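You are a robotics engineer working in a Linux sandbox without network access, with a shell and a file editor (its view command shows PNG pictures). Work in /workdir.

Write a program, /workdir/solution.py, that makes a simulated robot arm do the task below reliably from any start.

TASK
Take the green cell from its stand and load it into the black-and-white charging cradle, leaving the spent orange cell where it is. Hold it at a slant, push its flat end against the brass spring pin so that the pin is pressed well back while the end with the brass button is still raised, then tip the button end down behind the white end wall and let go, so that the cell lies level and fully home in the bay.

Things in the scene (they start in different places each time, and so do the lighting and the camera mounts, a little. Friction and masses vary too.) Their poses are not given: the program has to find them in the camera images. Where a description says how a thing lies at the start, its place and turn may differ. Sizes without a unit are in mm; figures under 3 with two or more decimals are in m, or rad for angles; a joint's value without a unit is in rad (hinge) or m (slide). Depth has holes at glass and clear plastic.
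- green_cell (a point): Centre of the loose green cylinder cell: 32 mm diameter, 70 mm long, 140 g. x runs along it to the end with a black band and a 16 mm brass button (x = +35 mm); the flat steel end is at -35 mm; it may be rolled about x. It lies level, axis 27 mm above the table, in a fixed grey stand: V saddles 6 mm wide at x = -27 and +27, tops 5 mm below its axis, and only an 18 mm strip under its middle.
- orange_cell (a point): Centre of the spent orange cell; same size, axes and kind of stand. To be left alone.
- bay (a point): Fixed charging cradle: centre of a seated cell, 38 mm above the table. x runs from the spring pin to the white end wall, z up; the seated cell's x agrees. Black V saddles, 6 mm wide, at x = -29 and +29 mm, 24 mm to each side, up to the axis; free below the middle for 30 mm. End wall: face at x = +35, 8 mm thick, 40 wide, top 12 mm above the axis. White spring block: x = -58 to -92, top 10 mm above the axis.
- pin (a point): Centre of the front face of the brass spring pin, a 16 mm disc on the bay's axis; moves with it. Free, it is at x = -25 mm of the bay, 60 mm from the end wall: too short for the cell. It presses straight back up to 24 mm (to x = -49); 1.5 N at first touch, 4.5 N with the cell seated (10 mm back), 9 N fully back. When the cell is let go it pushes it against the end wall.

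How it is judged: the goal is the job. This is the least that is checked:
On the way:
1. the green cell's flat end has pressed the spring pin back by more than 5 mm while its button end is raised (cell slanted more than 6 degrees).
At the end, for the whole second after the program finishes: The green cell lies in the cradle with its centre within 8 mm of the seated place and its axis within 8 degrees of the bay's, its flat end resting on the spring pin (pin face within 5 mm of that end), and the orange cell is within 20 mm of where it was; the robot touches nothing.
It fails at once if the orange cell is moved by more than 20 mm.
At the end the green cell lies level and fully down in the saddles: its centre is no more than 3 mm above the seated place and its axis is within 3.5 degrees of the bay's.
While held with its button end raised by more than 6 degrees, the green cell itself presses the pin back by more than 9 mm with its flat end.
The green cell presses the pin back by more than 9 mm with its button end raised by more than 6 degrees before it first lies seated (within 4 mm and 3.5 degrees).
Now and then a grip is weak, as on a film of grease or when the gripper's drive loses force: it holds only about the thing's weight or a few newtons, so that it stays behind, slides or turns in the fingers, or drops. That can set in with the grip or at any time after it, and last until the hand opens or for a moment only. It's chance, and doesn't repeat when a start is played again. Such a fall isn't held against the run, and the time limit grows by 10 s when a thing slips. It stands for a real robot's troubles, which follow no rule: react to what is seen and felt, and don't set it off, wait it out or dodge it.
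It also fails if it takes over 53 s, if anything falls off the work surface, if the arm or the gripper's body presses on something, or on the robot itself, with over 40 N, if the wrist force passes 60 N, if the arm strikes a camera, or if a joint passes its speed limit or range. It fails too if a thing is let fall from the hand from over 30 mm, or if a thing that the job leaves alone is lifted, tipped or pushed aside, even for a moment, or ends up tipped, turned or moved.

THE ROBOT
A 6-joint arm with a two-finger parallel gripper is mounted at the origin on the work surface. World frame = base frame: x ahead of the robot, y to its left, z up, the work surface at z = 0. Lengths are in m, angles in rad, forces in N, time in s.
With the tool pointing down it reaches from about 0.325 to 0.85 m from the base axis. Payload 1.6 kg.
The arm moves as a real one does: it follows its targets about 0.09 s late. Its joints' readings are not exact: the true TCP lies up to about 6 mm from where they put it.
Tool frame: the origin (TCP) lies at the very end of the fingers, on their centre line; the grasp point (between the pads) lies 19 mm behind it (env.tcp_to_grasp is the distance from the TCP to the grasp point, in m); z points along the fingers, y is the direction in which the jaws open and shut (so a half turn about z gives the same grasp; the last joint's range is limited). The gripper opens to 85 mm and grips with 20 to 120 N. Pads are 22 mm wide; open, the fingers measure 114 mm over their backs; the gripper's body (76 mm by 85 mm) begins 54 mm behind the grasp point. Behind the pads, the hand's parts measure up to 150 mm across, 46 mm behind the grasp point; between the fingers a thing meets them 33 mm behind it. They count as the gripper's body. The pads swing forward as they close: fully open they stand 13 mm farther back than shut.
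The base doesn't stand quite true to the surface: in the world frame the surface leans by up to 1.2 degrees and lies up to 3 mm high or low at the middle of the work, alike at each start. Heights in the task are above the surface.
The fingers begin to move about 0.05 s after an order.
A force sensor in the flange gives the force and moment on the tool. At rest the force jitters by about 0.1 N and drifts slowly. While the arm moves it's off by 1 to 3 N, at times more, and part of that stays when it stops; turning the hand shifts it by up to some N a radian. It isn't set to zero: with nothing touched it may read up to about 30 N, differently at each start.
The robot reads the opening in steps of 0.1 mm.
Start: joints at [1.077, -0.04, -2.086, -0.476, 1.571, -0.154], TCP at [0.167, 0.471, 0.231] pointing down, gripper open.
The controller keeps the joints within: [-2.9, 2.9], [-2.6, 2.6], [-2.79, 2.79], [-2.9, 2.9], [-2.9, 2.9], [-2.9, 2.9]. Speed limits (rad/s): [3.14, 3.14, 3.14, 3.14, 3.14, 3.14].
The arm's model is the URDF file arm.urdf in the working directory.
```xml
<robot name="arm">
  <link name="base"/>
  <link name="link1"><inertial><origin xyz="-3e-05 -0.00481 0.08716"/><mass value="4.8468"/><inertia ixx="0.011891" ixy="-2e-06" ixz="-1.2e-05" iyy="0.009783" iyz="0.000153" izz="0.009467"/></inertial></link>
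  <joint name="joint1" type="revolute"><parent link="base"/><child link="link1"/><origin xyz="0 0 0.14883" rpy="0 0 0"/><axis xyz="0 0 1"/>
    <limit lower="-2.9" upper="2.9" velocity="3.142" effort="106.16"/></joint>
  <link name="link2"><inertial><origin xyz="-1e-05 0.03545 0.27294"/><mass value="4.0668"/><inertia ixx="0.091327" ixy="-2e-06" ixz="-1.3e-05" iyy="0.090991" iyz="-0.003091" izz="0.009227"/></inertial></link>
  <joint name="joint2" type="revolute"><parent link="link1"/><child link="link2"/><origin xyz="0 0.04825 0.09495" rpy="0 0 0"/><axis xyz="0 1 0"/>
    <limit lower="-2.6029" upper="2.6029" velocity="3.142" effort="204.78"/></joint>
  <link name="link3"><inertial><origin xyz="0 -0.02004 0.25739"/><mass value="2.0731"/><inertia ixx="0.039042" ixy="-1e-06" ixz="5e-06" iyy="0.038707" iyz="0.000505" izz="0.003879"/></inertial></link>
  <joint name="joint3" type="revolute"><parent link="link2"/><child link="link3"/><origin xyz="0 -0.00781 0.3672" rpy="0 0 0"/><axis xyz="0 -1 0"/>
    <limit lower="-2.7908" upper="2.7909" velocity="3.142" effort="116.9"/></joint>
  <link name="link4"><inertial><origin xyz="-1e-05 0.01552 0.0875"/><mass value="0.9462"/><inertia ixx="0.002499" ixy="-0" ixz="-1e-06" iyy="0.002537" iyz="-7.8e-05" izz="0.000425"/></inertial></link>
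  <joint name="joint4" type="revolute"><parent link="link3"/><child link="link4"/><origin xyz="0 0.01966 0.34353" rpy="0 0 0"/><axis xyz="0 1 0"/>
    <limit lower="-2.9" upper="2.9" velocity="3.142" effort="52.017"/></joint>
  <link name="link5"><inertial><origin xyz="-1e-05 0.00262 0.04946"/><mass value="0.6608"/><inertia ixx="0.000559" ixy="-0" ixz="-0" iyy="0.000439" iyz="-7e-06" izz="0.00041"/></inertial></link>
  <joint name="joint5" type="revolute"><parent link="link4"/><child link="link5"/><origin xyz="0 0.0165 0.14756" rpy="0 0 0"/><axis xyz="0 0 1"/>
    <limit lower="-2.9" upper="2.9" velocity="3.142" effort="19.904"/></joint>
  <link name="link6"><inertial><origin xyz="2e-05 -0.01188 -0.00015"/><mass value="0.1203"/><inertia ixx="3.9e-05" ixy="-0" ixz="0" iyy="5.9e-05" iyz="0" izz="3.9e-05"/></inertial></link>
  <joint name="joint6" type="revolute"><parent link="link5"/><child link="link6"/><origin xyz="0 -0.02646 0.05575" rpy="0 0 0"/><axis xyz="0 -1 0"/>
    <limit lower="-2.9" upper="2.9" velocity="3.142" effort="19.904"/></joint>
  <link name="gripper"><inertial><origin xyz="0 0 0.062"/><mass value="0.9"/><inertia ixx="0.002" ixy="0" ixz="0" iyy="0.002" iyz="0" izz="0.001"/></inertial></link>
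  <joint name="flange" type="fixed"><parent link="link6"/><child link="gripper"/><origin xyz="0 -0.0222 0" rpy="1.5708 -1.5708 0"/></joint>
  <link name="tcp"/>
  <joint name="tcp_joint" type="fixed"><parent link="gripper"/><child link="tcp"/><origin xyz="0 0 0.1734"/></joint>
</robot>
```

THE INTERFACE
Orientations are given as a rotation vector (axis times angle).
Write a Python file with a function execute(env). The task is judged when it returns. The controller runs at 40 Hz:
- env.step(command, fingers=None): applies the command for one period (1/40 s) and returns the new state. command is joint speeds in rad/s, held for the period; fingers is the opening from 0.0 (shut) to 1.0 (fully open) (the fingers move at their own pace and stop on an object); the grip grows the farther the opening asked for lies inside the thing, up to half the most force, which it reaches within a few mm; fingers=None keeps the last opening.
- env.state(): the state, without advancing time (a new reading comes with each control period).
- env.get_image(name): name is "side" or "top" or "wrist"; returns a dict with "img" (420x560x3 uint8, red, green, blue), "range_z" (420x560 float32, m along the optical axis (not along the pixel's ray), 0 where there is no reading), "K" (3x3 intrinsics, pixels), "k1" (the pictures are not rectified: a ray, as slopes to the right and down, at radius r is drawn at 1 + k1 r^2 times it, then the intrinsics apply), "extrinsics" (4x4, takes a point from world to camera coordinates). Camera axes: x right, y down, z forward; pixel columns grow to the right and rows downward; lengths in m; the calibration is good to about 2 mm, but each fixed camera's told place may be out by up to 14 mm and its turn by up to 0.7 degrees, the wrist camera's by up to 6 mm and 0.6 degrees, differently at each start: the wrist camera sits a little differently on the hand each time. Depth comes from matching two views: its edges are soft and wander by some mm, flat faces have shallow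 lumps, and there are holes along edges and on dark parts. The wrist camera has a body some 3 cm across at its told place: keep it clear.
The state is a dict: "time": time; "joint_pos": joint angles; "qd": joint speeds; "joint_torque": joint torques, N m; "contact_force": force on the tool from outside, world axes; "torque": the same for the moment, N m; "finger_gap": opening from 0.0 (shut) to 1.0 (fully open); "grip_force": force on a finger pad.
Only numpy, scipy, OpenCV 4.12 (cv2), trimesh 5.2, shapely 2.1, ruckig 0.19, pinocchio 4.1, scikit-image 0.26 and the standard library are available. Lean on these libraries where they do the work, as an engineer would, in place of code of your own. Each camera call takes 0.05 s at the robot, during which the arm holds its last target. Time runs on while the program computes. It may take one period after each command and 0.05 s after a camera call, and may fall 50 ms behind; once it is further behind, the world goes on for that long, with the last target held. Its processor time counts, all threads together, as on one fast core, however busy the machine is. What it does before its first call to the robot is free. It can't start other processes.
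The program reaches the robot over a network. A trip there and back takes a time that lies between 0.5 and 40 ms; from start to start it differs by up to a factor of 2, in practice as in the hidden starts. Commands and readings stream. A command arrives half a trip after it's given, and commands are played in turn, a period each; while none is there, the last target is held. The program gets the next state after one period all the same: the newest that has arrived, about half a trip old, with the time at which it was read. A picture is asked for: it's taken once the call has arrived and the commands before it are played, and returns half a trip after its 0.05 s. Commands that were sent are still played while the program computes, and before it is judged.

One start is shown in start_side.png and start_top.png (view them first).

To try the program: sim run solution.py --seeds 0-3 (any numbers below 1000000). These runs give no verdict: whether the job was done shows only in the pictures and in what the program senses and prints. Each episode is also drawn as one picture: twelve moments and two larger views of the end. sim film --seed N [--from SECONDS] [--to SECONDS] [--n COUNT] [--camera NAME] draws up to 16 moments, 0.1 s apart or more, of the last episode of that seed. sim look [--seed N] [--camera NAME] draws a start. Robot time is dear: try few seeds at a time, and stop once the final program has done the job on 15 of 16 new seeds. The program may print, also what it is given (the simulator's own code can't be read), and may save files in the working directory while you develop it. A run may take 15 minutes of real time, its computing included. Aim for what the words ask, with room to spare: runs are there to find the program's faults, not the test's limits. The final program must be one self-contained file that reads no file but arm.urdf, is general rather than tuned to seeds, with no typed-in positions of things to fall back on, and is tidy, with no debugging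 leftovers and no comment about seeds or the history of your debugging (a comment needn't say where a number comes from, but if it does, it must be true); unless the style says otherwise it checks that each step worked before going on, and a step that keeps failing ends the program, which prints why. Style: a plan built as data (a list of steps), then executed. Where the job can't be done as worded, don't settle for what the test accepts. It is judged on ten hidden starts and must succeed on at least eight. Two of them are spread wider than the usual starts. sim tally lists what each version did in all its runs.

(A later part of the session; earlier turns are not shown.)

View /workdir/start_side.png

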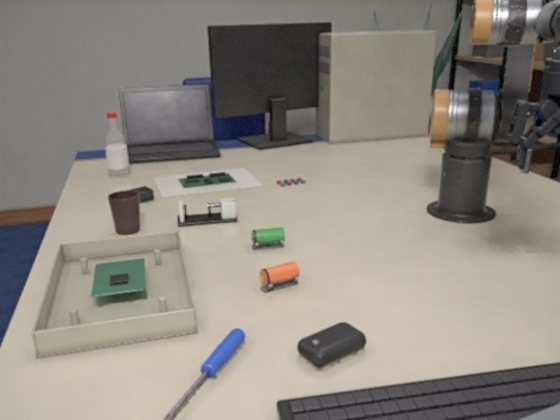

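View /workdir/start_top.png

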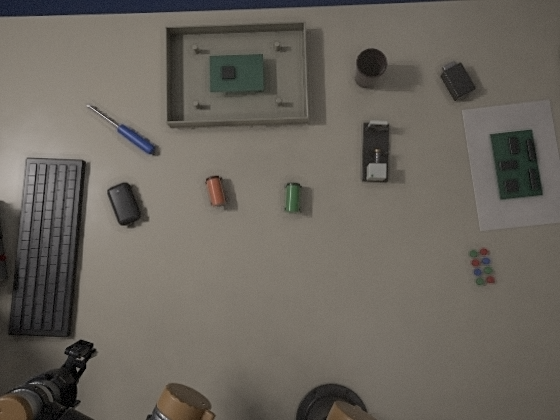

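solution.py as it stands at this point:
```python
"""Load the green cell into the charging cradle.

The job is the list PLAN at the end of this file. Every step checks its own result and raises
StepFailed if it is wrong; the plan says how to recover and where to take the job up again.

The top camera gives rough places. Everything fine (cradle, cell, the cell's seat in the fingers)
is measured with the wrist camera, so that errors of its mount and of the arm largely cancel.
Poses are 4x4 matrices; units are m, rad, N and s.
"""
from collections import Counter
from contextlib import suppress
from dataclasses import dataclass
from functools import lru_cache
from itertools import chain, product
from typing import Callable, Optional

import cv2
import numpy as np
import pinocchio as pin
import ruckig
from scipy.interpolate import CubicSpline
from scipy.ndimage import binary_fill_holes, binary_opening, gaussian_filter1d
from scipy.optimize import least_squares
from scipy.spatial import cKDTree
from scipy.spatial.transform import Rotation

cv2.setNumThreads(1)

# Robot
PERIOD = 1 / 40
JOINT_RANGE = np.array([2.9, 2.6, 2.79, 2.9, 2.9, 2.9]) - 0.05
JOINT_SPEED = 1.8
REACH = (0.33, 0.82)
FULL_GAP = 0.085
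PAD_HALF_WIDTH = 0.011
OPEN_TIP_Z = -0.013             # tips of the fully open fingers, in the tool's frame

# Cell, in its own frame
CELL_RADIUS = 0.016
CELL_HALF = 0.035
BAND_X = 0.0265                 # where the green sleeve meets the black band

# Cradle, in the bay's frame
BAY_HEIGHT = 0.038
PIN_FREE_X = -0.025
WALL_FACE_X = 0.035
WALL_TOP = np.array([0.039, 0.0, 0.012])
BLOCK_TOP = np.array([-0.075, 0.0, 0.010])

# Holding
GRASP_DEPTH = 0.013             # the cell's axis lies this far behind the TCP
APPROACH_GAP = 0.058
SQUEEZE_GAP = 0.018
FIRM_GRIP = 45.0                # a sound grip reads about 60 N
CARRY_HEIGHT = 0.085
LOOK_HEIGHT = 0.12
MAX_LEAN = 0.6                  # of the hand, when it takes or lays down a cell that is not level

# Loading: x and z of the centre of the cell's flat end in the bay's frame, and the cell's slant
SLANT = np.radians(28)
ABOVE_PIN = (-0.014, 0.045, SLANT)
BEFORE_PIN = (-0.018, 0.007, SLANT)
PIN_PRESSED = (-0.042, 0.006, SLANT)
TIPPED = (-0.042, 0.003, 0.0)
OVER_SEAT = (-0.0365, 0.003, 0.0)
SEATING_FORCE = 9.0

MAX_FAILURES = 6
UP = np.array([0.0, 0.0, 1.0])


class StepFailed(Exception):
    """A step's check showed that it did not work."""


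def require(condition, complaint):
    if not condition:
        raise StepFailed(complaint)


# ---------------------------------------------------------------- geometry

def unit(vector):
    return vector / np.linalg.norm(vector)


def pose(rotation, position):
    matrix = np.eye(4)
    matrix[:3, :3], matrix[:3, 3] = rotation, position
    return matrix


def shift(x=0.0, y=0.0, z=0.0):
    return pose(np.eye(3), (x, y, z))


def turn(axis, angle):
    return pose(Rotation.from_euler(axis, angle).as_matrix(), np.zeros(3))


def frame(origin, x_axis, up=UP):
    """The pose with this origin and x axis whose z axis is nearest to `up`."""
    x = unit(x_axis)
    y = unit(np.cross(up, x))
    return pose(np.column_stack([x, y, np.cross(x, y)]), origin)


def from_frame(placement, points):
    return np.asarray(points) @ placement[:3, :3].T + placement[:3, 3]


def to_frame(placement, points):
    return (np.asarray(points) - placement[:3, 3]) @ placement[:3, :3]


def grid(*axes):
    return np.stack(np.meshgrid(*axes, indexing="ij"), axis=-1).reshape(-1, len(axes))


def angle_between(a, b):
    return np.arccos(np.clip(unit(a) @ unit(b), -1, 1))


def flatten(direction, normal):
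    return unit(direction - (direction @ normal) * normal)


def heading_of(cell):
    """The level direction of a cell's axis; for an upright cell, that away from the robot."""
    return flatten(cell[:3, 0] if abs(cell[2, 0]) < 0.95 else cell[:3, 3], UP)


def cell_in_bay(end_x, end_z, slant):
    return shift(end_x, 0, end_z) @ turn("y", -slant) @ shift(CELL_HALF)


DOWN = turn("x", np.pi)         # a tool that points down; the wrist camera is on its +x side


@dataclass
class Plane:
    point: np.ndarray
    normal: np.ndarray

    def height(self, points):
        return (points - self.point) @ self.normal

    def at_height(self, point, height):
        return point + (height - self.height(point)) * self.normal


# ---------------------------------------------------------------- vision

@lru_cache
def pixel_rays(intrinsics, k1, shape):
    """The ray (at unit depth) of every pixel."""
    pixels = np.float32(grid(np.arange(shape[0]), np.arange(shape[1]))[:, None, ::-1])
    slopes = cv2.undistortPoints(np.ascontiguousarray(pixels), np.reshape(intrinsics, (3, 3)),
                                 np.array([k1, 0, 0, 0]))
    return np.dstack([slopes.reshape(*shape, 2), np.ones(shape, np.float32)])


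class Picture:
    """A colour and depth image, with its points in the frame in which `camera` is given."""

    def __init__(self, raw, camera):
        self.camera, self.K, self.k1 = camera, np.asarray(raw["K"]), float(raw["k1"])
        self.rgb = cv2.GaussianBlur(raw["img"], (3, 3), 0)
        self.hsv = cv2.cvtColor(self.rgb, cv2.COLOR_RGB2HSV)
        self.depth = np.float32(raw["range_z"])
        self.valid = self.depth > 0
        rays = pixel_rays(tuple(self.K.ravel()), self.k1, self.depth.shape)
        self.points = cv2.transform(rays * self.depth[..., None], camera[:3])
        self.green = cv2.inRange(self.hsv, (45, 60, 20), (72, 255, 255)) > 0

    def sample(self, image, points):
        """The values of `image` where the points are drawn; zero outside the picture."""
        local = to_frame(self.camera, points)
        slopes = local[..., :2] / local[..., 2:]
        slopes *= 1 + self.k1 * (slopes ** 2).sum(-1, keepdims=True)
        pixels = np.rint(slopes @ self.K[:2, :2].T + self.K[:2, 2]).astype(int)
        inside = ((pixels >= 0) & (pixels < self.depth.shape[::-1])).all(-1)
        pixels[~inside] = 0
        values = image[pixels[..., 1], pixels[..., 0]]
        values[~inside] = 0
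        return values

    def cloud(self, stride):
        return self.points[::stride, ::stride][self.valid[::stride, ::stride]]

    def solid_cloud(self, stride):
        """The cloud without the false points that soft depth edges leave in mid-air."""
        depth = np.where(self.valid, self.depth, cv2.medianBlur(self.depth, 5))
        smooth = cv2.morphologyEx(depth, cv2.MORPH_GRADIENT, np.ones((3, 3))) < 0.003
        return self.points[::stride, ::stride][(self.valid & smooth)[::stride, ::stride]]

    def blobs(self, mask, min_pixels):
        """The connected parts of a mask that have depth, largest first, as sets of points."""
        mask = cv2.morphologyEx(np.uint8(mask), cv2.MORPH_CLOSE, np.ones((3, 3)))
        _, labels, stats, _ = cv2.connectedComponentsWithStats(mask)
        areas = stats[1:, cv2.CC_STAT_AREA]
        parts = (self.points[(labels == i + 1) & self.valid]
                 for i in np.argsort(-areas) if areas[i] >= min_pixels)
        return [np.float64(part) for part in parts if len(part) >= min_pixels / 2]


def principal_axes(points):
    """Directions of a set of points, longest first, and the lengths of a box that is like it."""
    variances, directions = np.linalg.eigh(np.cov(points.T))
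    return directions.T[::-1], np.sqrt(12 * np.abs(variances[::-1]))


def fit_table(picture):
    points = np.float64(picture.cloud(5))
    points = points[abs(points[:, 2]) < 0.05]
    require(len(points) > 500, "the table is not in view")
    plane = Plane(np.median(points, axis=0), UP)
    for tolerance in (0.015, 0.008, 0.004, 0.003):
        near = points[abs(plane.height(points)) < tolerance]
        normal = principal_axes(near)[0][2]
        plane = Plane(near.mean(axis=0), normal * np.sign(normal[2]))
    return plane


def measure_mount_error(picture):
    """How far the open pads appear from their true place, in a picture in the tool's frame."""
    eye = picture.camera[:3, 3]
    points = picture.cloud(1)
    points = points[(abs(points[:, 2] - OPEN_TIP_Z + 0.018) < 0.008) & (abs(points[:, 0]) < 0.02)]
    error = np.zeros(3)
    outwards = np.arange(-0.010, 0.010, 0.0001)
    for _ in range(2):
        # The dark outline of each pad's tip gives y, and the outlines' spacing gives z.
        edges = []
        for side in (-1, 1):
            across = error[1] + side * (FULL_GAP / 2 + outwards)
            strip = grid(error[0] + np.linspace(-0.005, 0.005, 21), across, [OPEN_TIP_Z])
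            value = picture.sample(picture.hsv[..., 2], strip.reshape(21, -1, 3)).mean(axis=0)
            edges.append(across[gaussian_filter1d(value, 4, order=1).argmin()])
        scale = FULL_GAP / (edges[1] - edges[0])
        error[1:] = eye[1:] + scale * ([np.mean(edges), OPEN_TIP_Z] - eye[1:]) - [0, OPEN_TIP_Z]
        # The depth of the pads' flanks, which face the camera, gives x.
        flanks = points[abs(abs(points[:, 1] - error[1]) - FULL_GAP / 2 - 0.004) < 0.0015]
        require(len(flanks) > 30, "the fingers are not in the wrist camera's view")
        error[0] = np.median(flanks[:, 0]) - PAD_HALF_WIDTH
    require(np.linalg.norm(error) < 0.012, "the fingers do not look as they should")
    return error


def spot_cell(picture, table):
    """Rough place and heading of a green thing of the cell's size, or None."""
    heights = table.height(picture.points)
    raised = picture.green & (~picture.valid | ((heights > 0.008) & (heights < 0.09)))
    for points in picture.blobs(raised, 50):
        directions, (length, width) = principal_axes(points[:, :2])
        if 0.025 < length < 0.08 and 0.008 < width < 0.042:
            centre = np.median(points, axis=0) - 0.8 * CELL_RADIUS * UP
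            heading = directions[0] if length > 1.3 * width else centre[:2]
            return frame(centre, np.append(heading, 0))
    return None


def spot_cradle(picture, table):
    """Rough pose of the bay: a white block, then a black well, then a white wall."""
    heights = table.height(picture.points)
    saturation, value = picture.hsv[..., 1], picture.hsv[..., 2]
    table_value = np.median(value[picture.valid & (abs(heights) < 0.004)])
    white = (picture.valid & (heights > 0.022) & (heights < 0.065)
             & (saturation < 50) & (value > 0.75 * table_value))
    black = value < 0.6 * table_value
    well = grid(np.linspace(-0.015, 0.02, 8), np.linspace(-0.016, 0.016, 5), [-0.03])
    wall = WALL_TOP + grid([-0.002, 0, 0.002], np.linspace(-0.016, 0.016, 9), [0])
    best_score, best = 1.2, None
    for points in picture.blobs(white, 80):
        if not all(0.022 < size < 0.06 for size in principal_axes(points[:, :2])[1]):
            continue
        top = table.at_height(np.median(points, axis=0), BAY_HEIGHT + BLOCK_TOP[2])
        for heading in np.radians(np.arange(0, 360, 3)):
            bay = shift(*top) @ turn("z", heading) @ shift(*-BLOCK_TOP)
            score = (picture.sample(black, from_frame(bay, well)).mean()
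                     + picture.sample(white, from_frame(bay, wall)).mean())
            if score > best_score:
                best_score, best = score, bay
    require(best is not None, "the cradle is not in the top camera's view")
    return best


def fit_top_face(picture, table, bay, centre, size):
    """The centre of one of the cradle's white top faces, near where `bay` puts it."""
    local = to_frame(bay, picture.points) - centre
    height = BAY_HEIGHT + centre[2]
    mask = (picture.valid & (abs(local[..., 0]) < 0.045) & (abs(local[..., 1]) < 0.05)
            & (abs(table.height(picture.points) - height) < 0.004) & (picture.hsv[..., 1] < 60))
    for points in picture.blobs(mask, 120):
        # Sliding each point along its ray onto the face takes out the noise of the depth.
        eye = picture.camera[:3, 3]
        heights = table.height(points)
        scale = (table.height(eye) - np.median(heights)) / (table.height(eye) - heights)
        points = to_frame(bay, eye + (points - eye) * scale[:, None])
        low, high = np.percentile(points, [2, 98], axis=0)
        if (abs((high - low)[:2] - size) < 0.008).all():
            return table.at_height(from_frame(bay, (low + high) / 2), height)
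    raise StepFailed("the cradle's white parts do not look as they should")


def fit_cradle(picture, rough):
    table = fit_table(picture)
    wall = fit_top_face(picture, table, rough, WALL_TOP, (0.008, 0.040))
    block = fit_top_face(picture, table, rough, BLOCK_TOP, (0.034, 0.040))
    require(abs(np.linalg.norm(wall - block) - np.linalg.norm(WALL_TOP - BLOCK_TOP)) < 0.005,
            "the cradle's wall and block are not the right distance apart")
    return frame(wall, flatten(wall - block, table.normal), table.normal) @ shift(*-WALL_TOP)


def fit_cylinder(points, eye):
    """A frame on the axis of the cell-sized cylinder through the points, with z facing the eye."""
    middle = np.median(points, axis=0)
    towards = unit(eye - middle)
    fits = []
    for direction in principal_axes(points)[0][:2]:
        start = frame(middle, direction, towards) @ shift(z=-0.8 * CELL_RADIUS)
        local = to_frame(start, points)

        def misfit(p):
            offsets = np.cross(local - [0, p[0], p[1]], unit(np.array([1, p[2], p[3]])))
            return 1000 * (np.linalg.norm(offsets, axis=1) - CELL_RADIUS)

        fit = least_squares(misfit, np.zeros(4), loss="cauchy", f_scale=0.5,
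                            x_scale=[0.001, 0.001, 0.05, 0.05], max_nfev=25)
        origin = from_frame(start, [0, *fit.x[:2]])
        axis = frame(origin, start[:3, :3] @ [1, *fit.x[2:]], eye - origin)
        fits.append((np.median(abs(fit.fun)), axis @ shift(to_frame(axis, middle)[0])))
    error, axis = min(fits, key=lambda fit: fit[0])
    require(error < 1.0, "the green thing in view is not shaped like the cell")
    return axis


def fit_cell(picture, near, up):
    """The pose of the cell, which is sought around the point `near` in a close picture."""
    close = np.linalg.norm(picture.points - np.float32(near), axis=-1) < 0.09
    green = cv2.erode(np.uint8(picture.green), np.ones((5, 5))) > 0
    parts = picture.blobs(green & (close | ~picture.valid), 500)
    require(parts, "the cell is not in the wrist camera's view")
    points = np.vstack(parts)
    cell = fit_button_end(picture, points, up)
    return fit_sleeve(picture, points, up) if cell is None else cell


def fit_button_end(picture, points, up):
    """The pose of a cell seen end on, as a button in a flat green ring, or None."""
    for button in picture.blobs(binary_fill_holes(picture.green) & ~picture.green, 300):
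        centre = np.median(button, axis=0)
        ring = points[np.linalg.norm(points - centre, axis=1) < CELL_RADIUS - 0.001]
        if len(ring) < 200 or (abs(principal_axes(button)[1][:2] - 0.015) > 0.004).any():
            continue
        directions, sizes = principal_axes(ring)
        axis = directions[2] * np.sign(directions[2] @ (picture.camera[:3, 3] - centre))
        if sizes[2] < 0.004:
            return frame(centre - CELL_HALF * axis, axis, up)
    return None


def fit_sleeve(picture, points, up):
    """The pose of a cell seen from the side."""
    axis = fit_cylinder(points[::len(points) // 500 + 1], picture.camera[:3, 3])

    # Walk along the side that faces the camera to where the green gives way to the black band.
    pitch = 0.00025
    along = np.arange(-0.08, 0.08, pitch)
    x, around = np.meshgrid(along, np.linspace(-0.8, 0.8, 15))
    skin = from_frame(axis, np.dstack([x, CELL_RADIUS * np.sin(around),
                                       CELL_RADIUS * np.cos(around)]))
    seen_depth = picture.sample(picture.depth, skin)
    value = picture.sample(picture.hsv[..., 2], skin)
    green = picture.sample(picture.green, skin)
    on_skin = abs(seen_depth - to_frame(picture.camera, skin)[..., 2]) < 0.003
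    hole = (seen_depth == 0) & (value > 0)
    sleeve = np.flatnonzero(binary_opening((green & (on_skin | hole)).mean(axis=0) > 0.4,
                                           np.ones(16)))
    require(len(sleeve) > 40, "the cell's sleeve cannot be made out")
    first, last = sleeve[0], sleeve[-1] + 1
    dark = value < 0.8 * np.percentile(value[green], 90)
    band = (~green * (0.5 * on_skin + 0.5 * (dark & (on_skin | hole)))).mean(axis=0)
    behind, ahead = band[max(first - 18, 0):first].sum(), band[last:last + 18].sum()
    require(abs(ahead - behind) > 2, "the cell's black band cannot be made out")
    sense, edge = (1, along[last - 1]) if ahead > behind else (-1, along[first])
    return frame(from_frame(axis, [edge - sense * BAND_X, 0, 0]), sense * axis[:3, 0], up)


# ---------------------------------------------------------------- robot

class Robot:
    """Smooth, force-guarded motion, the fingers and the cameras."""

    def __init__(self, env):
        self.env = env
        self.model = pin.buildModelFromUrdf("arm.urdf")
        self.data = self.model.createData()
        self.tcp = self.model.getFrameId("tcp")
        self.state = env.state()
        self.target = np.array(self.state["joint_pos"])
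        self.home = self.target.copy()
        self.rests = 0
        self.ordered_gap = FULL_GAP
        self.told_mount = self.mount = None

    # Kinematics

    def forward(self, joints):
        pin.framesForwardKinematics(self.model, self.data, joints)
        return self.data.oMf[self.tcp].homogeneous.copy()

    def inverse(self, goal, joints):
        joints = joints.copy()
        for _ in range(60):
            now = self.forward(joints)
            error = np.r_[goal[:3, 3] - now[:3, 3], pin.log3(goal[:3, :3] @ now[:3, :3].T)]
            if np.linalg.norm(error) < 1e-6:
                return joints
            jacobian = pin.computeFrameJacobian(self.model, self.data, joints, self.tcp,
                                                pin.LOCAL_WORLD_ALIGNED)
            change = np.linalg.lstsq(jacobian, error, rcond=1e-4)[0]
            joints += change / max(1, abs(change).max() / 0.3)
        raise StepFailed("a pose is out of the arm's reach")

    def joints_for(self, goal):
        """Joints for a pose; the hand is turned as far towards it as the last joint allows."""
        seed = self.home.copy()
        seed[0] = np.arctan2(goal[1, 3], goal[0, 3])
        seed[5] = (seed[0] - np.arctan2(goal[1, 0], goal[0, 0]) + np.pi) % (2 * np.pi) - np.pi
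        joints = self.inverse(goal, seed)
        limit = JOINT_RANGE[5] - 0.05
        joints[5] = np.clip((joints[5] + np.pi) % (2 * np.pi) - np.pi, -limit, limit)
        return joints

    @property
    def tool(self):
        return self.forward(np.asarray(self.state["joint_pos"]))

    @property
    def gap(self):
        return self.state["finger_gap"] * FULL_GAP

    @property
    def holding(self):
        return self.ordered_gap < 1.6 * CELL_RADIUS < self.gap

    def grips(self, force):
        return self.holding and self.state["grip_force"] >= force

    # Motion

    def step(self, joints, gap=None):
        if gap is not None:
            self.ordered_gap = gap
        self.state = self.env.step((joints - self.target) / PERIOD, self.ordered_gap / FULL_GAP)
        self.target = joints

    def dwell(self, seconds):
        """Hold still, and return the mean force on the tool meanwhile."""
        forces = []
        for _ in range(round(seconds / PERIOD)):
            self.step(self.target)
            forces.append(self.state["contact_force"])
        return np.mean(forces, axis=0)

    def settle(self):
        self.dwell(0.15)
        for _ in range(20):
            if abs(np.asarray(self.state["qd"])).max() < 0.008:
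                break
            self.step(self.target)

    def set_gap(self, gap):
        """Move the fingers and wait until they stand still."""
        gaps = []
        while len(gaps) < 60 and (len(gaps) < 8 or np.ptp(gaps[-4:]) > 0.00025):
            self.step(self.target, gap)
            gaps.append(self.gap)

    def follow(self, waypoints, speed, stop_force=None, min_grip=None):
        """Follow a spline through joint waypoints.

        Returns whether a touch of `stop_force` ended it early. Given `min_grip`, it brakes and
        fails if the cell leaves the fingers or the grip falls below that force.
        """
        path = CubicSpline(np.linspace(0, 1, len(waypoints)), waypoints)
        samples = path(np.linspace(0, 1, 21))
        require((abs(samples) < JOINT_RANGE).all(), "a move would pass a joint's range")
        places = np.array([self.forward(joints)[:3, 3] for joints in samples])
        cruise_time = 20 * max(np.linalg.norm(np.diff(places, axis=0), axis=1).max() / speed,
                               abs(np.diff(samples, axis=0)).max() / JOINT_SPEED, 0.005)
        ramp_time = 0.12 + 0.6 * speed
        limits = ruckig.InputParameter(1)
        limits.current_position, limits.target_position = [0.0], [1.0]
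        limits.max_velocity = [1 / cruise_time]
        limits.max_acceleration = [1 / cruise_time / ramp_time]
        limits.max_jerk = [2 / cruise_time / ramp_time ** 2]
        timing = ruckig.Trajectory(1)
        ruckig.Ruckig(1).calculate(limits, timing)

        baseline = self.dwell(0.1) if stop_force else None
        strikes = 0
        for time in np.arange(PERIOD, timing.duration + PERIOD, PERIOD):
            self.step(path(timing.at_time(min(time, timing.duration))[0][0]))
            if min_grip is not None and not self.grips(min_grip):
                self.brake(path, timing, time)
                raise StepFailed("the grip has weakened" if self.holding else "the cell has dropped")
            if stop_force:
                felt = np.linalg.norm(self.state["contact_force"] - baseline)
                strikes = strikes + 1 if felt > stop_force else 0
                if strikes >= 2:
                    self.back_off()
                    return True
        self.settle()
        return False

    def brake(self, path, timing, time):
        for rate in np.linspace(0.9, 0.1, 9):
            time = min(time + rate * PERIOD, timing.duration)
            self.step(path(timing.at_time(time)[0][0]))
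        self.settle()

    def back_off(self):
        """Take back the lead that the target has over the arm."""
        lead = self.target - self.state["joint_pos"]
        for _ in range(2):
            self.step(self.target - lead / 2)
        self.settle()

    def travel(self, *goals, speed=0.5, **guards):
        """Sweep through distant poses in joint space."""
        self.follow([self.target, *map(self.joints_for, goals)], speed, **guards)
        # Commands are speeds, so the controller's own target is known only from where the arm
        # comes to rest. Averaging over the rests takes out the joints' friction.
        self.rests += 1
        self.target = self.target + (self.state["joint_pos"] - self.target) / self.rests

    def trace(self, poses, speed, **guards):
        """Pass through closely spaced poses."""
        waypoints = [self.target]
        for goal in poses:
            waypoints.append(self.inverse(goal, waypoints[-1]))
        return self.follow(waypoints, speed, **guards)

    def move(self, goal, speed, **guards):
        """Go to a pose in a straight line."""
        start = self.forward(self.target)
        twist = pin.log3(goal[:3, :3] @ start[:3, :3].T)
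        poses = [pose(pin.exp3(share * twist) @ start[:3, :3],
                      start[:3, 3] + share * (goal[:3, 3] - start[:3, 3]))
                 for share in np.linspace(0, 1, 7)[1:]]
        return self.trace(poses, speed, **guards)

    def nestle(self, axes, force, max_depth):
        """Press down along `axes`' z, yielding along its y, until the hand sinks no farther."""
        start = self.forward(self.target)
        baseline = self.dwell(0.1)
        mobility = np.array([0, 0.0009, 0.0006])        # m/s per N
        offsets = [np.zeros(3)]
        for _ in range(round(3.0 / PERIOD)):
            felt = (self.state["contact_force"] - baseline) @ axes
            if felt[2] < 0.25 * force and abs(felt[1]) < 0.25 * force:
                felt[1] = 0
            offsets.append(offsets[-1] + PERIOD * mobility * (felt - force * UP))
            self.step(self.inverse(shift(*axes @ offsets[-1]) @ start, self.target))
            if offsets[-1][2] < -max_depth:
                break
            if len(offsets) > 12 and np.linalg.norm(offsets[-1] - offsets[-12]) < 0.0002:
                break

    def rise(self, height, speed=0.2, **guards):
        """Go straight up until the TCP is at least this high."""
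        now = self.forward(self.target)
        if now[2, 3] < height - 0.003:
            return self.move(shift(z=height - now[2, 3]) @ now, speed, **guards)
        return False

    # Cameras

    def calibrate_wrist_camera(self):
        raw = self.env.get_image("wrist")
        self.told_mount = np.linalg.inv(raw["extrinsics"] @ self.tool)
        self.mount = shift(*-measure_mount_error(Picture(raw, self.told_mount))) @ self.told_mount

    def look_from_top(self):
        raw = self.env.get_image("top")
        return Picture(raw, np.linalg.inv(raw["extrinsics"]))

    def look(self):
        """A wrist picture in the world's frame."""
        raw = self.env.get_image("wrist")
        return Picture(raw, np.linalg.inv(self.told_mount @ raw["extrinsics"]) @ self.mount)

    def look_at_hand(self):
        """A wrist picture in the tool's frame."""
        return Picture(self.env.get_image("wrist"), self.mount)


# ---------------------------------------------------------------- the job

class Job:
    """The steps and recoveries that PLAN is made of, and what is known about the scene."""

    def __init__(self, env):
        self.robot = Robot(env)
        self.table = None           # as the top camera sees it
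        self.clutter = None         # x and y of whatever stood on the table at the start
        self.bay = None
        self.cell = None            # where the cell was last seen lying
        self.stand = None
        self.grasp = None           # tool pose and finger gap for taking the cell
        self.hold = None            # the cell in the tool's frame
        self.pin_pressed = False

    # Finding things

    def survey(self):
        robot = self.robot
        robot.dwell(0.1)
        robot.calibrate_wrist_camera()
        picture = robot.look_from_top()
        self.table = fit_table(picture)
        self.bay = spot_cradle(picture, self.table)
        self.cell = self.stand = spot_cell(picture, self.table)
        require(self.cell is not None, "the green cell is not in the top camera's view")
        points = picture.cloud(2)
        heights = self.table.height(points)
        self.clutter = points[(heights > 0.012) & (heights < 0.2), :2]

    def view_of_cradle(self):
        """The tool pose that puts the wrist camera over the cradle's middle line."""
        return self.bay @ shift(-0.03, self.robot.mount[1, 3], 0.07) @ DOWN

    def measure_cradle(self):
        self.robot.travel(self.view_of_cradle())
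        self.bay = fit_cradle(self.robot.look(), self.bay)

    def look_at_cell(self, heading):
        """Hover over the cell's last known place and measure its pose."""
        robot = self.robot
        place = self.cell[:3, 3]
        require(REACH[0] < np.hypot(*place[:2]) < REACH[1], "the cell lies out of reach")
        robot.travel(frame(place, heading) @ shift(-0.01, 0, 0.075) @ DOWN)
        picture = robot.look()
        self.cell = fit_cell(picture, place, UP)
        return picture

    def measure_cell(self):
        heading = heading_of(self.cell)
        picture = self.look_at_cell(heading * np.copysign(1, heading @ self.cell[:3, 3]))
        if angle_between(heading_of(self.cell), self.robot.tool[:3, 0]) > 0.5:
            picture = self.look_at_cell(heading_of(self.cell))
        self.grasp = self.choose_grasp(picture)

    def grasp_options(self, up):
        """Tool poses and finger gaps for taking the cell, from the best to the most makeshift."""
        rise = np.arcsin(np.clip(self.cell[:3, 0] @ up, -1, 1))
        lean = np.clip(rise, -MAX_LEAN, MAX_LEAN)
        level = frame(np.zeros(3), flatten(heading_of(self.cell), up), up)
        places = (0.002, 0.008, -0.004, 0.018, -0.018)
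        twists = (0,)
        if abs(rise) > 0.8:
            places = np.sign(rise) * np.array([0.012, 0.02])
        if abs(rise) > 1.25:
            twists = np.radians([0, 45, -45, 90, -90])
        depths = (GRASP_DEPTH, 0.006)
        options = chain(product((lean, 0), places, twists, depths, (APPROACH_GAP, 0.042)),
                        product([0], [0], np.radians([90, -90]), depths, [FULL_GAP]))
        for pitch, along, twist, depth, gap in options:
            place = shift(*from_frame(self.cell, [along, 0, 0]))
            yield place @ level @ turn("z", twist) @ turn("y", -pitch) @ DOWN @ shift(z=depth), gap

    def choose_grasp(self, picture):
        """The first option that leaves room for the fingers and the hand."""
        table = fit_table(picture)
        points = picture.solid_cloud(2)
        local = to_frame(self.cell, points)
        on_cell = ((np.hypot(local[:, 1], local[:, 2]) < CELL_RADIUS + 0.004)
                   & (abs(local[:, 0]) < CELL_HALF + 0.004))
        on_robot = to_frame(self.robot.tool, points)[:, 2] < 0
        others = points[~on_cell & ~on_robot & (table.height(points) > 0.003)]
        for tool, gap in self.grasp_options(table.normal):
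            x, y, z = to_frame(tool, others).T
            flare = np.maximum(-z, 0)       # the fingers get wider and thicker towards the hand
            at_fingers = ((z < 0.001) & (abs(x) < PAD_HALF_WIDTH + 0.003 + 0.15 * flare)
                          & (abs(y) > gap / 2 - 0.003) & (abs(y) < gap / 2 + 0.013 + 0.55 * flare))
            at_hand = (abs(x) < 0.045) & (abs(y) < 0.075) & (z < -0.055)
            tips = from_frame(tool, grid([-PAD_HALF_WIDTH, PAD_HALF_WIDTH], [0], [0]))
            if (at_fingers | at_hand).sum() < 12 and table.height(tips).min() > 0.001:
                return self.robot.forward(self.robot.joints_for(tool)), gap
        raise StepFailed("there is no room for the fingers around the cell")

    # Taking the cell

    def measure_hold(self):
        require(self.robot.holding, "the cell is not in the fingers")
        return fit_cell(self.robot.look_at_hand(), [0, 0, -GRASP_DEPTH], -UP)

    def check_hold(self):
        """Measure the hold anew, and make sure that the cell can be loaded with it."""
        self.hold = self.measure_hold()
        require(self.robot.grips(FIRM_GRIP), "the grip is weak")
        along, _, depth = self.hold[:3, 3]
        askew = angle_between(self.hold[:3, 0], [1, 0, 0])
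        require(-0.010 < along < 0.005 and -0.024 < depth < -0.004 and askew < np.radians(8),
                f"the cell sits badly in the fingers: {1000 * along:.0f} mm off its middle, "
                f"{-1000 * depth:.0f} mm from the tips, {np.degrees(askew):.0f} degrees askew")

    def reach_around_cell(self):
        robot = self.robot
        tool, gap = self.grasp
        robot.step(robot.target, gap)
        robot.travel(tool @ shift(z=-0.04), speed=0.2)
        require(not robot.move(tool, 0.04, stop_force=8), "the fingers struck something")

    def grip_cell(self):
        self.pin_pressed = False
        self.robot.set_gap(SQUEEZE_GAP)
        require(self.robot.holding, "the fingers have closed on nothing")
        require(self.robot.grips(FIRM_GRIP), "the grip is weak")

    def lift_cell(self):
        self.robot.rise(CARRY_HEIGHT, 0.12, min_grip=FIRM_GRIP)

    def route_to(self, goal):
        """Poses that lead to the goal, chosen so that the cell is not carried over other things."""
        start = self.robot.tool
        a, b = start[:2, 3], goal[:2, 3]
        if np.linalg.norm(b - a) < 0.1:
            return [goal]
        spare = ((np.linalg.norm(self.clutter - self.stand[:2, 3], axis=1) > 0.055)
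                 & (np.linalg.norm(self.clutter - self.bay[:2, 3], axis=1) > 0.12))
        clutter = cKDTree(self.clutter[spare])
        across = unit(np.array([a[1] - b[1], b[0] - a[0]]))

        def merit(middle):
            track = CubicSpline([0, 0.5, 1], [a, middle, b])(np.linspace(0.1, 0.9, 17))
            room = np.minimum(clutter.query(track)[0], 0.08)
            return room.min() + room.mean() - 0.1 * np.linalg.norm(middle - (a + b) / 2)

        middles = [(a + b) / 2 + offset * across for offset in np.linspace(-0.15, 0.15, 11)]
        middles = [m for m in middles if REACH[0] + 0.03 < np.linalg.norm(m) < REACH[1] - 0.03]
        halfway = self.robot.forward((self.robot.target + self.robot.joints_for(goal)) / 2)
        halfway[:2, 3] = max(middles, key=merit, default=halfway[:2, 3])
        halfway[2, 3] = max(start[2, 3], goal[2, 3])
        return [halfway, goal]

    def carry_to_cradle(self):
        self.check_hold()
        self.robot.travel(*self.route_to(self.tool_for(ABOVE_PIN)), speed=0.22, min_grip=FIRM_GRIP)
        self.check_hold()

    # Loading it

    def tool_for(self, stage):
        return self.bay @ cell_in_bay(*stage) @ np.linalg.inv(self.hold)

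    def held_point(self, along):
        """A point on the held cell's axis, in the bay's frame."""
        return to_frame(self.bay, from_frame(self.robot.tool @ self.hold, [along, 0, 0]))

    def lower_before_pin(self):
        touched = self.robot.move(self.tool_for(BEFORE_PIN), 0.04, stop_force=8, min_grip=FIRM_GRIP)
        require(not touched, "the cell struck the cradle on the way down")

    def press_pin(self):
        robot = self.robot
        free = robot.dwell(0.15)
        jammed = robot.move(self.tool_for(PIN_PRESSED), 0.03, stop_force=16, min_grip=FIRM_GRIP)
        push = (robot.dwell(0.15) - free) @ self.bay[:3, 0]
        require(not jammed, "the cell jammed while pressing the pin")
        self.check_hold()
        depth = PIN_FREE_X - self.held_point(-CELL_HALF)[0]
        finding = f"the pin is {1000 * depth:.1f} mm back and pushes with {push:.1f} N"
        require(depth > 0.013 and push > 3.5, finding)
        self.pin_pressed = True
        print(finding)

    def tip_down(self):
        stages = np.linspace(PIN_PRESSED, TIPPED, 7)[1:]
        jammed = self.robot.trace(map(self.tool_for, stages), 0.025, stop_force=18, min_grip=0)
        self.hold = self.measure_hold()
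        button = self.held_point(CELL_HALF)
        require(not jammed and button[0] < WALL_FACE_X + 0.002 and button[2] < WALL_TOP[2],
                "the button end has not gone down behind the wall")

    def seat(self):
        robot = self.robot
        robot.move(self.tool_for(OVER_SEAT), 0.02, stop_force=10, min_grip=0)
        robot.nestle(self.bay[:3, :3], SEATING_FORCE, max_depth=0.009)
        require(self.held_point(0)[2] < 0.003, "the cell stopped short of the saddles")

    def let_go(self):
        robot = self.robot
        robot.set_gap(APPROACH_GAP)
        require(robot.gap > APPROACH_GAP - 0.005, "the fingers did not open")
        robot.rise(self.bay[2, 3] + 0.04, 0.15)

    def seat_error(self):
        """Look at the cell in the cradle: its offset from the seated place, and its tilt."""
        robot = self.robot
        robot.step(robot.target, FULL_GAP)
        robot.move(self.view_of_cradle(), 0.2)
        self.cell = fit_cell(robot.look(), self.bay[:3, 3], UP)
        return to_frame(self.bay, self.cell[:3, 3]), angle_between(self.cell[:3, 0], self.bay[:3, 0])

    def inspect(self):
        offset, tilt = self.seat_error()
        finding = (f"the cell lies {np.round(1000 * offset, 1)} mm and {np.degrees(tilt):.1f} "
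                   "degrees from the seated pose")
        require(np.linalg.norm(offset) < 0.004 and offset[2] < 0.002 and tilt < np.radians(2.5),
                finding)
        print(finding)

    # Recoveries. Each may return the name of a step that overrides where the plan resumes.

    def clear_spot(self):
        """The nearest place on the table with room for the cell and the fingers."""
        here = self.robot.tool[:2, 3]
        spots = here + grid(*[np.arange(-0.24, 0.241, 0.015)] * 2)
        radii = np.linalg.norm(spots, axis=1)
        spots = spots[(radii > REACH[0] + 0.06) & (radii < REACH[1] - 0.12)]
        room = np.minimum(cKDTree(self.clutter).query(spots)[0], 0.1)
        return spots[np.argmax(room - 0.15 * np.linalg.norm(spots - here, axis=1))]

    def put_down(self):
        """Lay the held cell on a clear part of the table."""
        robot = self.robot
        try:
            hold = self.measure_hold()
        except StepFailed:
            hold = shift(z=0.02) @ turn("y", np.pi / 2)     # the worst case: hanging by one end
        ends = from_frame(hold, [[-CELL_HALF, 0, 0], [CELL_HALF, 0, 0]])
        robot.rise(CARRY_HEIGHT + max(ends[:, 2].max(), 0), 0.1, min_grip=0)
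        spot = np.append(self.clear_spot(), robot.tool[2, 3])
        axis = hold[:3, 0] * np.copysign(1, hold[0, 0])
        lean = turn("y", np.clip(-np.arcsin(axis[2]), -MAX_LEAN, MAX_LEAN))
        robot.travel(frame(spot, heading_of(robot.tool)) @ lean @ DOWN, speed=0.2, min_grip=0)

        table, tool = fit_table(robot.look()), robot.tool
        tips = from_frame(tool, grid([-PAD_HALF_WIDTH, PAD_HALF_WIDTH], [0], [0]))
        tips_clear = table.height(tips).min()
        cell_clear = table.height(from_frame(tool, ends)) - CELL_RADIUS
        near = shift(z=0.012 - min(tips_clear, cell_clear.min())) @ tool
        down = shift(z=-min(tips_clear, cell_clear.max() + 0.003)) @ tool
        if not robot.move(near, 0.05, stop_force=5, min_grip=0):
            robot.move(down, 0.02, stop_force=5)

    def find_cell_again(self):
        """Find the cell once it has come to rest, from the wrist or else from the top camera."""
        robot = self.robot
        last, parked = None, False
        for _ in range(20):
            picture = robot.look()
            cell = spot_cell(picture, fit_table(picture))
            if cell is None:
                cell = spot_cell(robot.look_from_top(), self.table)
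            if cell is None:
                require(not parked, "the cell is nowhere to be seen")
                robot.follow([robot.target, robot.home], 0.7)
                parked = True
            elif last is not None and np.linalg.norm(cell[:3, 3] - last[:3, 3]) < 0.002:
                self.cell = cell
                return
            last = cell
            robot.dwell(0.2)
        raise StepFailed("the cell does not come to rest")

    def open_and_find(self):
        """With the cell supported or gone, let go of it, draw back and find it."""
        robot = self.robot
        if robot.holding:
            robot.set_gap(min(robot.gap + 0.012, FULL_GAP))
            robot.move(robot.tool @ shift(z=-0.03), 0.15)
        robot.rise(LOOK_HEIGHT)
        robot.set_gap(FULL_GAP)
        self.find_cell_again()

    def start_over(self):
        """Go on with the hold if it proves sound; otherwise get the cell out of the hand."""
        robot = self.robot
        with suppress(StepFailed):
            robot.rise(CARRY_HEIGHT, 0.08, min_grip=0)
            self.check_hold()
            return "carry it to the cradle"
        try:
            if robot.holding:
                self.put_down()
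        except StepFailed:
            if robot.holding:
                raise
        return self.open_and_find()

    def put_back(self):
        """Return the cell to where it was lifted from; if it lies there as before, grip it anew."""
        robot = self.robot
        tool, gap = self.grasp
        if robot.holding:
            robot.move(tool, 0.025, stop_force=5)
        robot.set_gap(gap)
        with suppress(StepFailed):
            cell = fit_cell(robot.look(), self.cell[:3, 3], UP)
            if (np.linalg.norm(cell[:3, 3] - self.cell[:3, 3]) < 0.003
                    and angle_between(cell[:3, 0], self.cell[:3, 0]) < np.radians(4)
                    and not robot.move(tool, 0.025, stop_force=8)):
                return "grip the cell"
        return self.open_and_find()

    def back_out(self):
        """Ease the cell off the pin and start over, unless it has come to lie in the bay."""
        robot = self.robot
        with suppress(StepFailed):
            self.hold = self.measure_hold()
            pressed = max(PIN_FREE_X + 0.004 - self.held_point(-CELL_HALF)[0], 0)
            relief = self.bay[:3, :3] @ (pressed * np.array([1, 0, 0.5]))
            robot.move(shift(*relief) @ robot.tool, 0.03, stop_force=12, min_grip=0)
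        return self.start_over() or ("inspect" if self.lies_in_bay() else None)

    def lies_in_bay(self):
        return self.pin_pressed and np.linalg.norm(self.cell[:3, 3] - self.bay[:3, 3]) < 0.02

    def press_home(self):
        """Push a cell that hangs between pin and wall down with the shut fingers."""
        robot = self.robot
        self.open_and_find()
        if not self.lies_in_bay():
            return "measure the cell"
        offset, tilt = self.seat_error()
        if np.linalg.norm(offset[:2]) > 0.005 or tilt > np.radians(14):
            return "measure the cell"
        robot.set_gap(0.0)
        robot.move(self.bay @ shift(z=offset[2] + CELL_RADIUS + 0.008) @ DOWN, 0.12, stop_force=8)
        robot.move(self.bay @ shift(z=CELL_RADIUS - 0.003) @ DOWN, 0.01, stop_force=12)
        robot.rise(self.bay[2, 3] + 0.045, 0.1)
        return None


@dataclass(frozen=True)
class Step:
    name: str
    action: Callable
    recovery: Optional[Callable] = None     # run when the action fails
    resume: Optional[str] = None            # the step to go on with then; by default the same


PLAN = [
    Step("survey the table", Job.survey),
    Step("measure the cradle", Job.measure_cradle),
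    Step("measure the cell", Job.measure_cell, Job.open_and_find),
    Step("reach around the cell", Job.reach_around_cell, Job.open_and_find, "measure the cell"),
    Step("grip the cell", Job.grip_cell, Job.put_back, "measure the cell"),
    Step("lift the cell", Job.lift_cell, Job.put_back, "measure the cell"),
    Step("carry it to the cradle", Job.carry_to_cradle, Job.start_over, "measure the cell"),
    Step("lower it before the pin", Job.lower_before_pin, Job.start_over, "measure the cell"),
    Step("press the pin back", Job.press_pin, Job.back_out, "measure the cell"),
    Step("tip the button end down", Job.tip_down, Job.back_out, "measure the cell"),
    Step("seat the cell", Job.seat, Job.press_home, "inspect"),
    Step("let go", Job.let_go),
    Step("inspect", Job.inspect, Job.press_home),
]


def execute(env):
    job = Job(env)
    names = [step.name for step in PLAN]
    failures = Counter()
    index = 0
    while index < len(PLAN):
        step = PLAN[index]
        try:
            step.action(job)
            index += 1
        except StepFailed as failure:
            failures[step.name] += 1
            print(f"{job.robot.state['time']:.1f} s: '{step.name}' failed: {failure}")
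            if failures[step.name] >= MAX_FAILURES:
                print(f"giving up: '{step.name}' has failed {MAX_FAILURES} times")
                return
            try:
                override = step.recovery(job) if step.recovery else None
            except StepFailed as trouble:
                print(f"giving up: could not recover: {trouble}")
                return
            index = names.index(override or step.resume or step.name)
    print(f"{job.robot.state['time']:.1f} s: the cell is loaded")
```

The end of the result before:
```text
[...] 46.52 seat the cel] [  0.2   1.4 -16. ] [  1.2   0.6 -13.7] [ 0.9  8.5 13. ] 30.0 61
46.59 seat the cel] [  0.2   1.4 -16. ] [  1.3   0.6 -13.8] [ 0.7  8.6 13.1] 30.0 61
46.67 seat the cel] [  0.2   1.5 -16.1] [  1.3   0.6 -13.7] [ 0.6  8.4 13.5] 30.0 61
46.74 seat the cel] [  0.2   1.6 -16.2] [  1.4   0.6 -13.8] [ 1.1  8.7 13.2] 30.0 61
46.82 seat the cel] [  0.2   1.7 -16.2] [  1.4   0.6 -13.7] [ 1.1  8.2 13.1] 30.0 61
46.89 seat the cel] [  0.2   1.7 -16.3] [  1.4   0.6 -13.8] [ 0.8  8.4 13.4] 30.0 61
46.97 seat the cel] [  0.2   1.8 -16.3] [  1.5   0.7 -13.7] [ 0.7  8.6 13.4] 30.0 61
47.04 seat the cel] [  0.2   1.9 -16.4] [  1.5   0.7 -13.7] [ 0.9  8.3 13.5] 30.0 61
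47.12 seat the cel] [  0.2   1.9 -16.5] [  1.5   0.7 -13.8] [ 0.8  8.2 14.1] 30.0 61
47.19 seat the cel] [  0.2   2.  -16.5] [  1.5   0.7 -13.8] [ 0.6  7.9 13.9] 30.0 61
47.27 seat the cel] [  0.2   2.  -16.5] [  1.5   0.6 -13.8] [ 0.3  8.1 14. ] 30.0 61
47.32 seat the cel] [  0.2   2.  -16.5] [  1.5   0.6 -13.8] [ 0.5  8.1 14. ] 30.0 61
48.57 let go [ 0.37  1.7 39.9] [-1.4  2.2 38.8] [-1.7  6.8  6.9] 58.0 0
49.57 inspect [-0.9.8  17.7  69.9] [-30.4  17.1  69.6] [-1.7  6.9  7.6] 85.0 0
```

```bash
cd /workdir; python3 - <<'E'
s=open('solution.py').read()
def rep(a,b,n=1):
    global s
    assert s.count(a)==n,(a,s.count(a))
    s=s.replace(a,b)
rep('''        self.robot.travel(self.view_of_cradle())
        self.bay = fit_cradle(self.robot.look(), self.bay)
''','''        for _ in range(2):
            self.robot.travel(self.view_of_cradle())
            rough, self.bay = self.bay, fit_cradle(self.robot.look(), self.bay)
            if np.linalg.norm(rough[:2, 3] - self.bay[:2, 3]) < 0.015:
                break       # otherwise the view was off centre, and a finger may have been in it
''')
rep('''    def clear_spot(self):''','''    def find_cradle_again(self):
        self.robot.rise(0.2)
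        picture = self.robot.look()
        self.bay = spot_cradle(picture, fit_table(picture))

    def clear_spot(self):''')
rep("Job.measure_cradle)","Job.measure_cradle, Job.find_cradle_again)")
rep("the cradle is not in the top camera's view","the cradle is not in view")
rep('''        if not robot.move(near, 0.05, stop_force=5, min_grip=0):
            robot.move(down, 0.02, stop_force=5)
''','''        robot.move(near, 0.05, stop_force=5, min_grip=0)
        robot.move(down, 0.02, stop_force=5)
''')
rep('''        if robot.holding:
            robot.move(tool, 0.025, stop_force=5)
''','''        if robot.holding and robot.tool[2, 3] > tool[2, 3] + 0.025:
            robot.move(shift(z=0.02) @ tool, 0.05, stop_force=5)
        if robot.holding:
            robot.move(tool, 0.025, stop_force=5)
''')
rep("offsets[-12]) < 0.0002","offsets[-12]) < 0.0003")
open('solution.py','w').write(s)
E
python3 - <<'E'
import pickle,glob,sys,time;sys.path.insert(0,'.');from solution import *
np.set_printoptions(precision=1,suppress=True);inv=np.linalg.inv
for f in sorted(glob.glob('data/run*')):
    d=pickle.load(open(f,'rb'));raw=[p for p in d['pics'] if p[0]=='measure the cradle'][0][2]
    P=Picture(raw,inv(d['told']@raw['extrinsics'])@d['mount']);B=spot_cradle(P,fit_table(P))
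    raw=[p for p in d['pics'] if p[1]=='top'][0][2];P=Picture(raw,inv(raw['extrinsics']));T=spot_cradle(P,fit_table(P))
    print(to_frame(d['bay'],B[:3,3])*1e3,to_frame(d['bay'],T[:3,3])*1e3,np.degrees(angle_between(T[:3,0],d['bay'][:3,0])).round(1))
E
mk(){ cat solution.py dev/harness.py dev/faults.py > dev/$1.py; echo "FAULT=make_fault($2)" >> dev/$1.py; }
mk f1 "'carry',1.2,45,.25"; mk f3 "'tip',0.55,50,1.0"
(sim run dev/f1.py --seeds 5;sim run dev/f3.py --seeds 9) | cut -c1-150
```

```text
[ 5.3 -0.4  1.3] [-2.1 21.8  1.6] 3.4
[1.7 1.4 1.1] [7.5 2.3 4.6] 2.0
[ 2.2 -0.9  0.9] [7.3 3.1 4.4] 2.4
[ 5.3 -0.7  1.3] [-2.2 26.8  2.4] 6.2
[ 2.2 -1.3  1.2] [-7.4  2.3 -8.9] 1.3
[ 2.6 -4.2  1.3] [  4.6 -12.4  14.7] 3.1
[4.1 1.7 1.1] [ 2.5  4.2 -4.2] 3.2
[ 2.  -1.   1.3] [ 0.1  1.1 11.8] 2.6
[2.3 2.3 1.5] [5.5 0.2 4.1] 1.7
[4.2 1.6 1.1] [ 2.4  4.2 -4.2] 3.2
[2.3 1.4 1.3] [ 2.  -4.1 10.9] 1.6
[ 4.4 -9.4  0.6] [14.2  3.5  6.8] 1.2
seed 5: ran (43.13 s, 0.14 s of it while the program computed)
  peaks (forces smoothed over 0.04 s; joint_speed as a share of its limit): {'wrist_N': 12.29, 'joint_speed': 0.58}
  printed:
      0.1 survey the tab gap 85.0 grip 0 F [  3.  -10.1  -2. ] 
      2.4 measure the cr gap 85.0 grip 0 F [  7.7 -10.9  -1.3] 
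      3.8 measure the ce gap 85.0 grip 0 F [  8.3 -12.4  -2.3] 
      6.3 reach around t gap 58.0 grip 0 F [  8.3 -11.8  -2. ] 
      6.7 grip the cell  gap 30.1 grip 59 F [  6.9 -16.4   4.7] 
      7.8 lift the cell  gap 30.1 grip 59 F [  8.3 -11.8  -3.3] 
       >> injected carry 45
      9.6 carry it to th gap 18.8 grip 0 F [  4.5 -10.8  -1.5] 
    9.6 s: 'carry it to the cradle' failed: the cell has dropped
     11.5 R:start_over   gap 85.0 grip 0 F [  4.6 -10.6  -1.7] 
     15.2 measure the ce gap 85.0 grip 0 F [  1.3 -11.9  -1.7] 
     17.6 reach around t gap 58.0 grip 0 F [  2.2 -12.   -2.5] 
     18.0 grip the cell  gap 30.1 grip 60 F [  2.1 -11.7  -1.1] hold [ -2.1  -0.3 -13.2] [ 0.1 -0.2] end [ 14.6  78.5 -21.8] ax [59.8 -0.1]
     19.4 lift the cell  gap 29.8 grip 63 F [  2.5 -11.7  -3. ] hold [ -2.1  -0.3 -13.2] [ 0.1 -0.2] end [13.  77.9 64.3] ax [59.8 -0.1]
    19.4 s: 'lift the cell' failed: the grip has weakened
     23.5 R:put_back     gap 58.0 grip 0 F [  2.2 -11.6  -1.6] 
     23.9 grip the cell  gap 30.1 grip 60 F [  2.1 -12.1  -1.2] hold [ -2.1  -0.3 -13.2] [ 0.1 -0.2] end [ 14.3  78.4 -21.9] ax [59.8 -0.1]
     25.3 lift the cell  gap 29.9 grip 63 F [  2.5 -12.1  -3.3] hold [ -2.1  -0.3 -13.2] [ 0.1 -0.2] end [12.9 78.3 64.2] ax [59.7  0. ]
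    25.3 s: 'lift the cell' failed: the grip has weakened
     29.7 R:put_back     gap 58.0 grip 0 F [  2.  -11.9  -1.7] 
     30.1 grip the cell  gap 30.1 grip 60 F [  2.  -11.8  -0.5] hold [ -2.1  -0.3 -13.2] [ 0.1 -0.2] end [ 14.3  78.4 -21.9] ax [59.8 -0.1]
     31.4 lift the cell  gap 30.1 grip 60 F [  2.2 -11.8  -3.5] hold [ -2.1  -0.3 -13.2] [ 0.1 -0.2] end [12.8 78.8 64. ] ax [59.7  0.1]
     33.1 carry it to th gap 30.1 grip 60 F [  4.9 -10.9  -2.7] hold [ -3.6  -0.2 -13.6] [0.2 0.1] end [-13.6  -0.7  45.9] ax [-0.2 27.7]
     34.6 lower it befor gap 30.1 grip 60 F [  4.5 -11.1  -2.4] hold [ -3.6  -0.2 -13.6] [0.2 0.1] end [-18.1   0.3   6.9] ax [ 0. 28.]
    the pin is 15.6 mm back and pushes with 6.9 N
     36.2 press the pin  gap 30.1 grip 60 F [ 11.4 -11.4   0.9] hold [ -3.6  -0.2 -13.6] [0.2 0.1] end [-40.6   0.    6.9] ax [ 0.2 28.3]
     37.8 tip the button gap 30.1 grip 60 F [ 15.1 -11.2  -1.6] hold [ -3.3  -0.2 -13.5] [ 0.2 -0.1] end [-42.7   0.3   1.3] ax [-0.1  0.1]
     39.6 seat the cell  gap 30.1 grip 61 F [ 10.8 -11.1   4.2] hold [ -3.3  -0.2 -13.5] [ 0.2 -0.1] end [-36.7   0.3   0.2] ax [-0.  0.]
     40.8 let go         gap 58.0 grip 0 F [  7.6 -11.   -1.9] 
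    the cell lies [ 0.3 -0.1 -0.3] mm and 0.4 degrees from the seated pose
     41.6 inspect        gap 85.0 grip 0 F [  8.2 -10.6  -2.6] 
    41.6 s: the cell is loaded
    data/run_1799215287192896392.pkl
seed 5 drawn, picture: /workdir/pics/film_20_5.png
1 run
seed 9: stopped at 28.79 s: the force at the wrist passed 60 N (28.79 s, 0.05 s of it while the program computed)
  peaks (forces smoothed over 0.04 s; joint_speed as a share of its limit): {'wrist_N': 60.18, 'joint_speed': 0.49}
  printed:
      0.1 survey the tab gap 85.0 grip 0 F [-5.2 -2.  -6.2] 
      2.5 measure the cr gap 85.0 grip 0 F [-8.3 -3.2 -6.7] 
      4.0 measure the ce gap 85.0 grip 0 F [-6.8 -4.1 -7. ] 
      6.5 reach around t gap 58.0 grip 0 F [-6.9 -3.9 -6.8] 
      6.9 grip the cell  gap 30.0 grip 61 F [-6.4 -7.9 -4.1] 
      7.5 lift the cell  gap 30.1 grip 9 F [-6.6 -7.  -3.7] 
    7.5 s: 'lift the cell' failed: the grip has weakened
      9.7 R:put_back     gap 58.0 grip 0 F [-7.4 -3.5 -6.7] 
     10.1 grip the cell  gap 30.0 grip 60 F [-7.  -7.5 -4.5] 
     11.2 lift the cell  gap 30.0 grip 60 F [-7.6 -4.3 -8.2] 
     13.2 carry it to th gap 30.0 grip 60 F [-8.5 -4.5 -8. ] hold [ -3.4  -0.1 -13.6] [-0.7  0.4] end [-13.9  -0.6  45.8] ax [ 0.1 27.8]
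     14.7 lower it befor gap 30.0 grip 60 F [-8.  -4.3 -7.7] hold [ -3.4  -0.1 -13.6] [-0.7  0.4] end [-18.    0.4   6.8] ax [ 0. 28.]
    the pin is 14.9 mm back and pushes with 6.4 N
     16.3 press the pin  gap 30.0 grip 60 F [-2.1 -4.3 -4.7] hold [ -3.1  -0.2 -13.5] [-0.5  0. ] end [-39.9  -0.1   6.7] ax [-0.1 28.7]
       >> injected tip 50
     18.0 tip the button gap 48.6 grip 0 F [-8.3 -3.7 -6.1] hold [ 0.1 -0.8 -8.9] [-1.4 57.3] end [-5.4 -0.2 32.2] ax [  1.5 -88.2]
     18.0 seat the cell  gap 48.6 grip 0 F [-8.3 -3.7 -6.1] hold [ 0.1 -0.8 -8.9] [-1.4 57.3] end [-5.4 -0.2 32.2] ax [  1.5 -88.2]
    18.0 s: 'seat the cell' failed: a move would pass a joint's range
     20.7 R:press_home   gap 85.0 grip 0 F [-8.3 -3.7 -7.1] 
     21.9 measure the ce gap 85.0 grip 0 F [-9.6 -4.  -7.4] 
     25.3 reach around t gap 58.0 grip 0 F [-9.7 -3.5 -6.4] 
     25.7 grip the cell  gap 30.4 grip 60 F [-11.5  -3.2   0.5] hold [ 0.1 -0.8 -8.9] [-1.4 57.3] end [-19.9   6.9  41.8] ax [-12.5 -54.6]
     26.5 lift the cell  gap 30.4 grip 60 F [-9.6 -3.4 -8.3] hold [ 0.1 -0.8 -8.9] [-1.4 57.3] end [-20.9   7.1  84.4] ax [-12.5 -54.8]
     26.5 carry it to th gap 30.4 grip 60 F [-9.6 -3.4 -8.3] hold [-5.3 -0.1 -3.8] [  0.  -47.3] end [-4.  -0.4 13.5] ax [-0.1 89.8]
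    26.5 s: 'carry it to the cradle' failed: the cell sits badly in the fingers: -5 mm off its middle, 4 mm from the tips, 56 degrees askew
     28.8 R:start_over   gap 30.4 grip 66 F [-13.4   6.2  54.1] hold [-5.3 -0.1 -3.7] [  0.  -47.3] end [ 42.7 -82.9 -33.3] ax [-9.9 65.3]
    data/run_1799215362035331879.pkl
seed 9 drawn, picture: /workdir/pics/film_21_9.png
1 run
```

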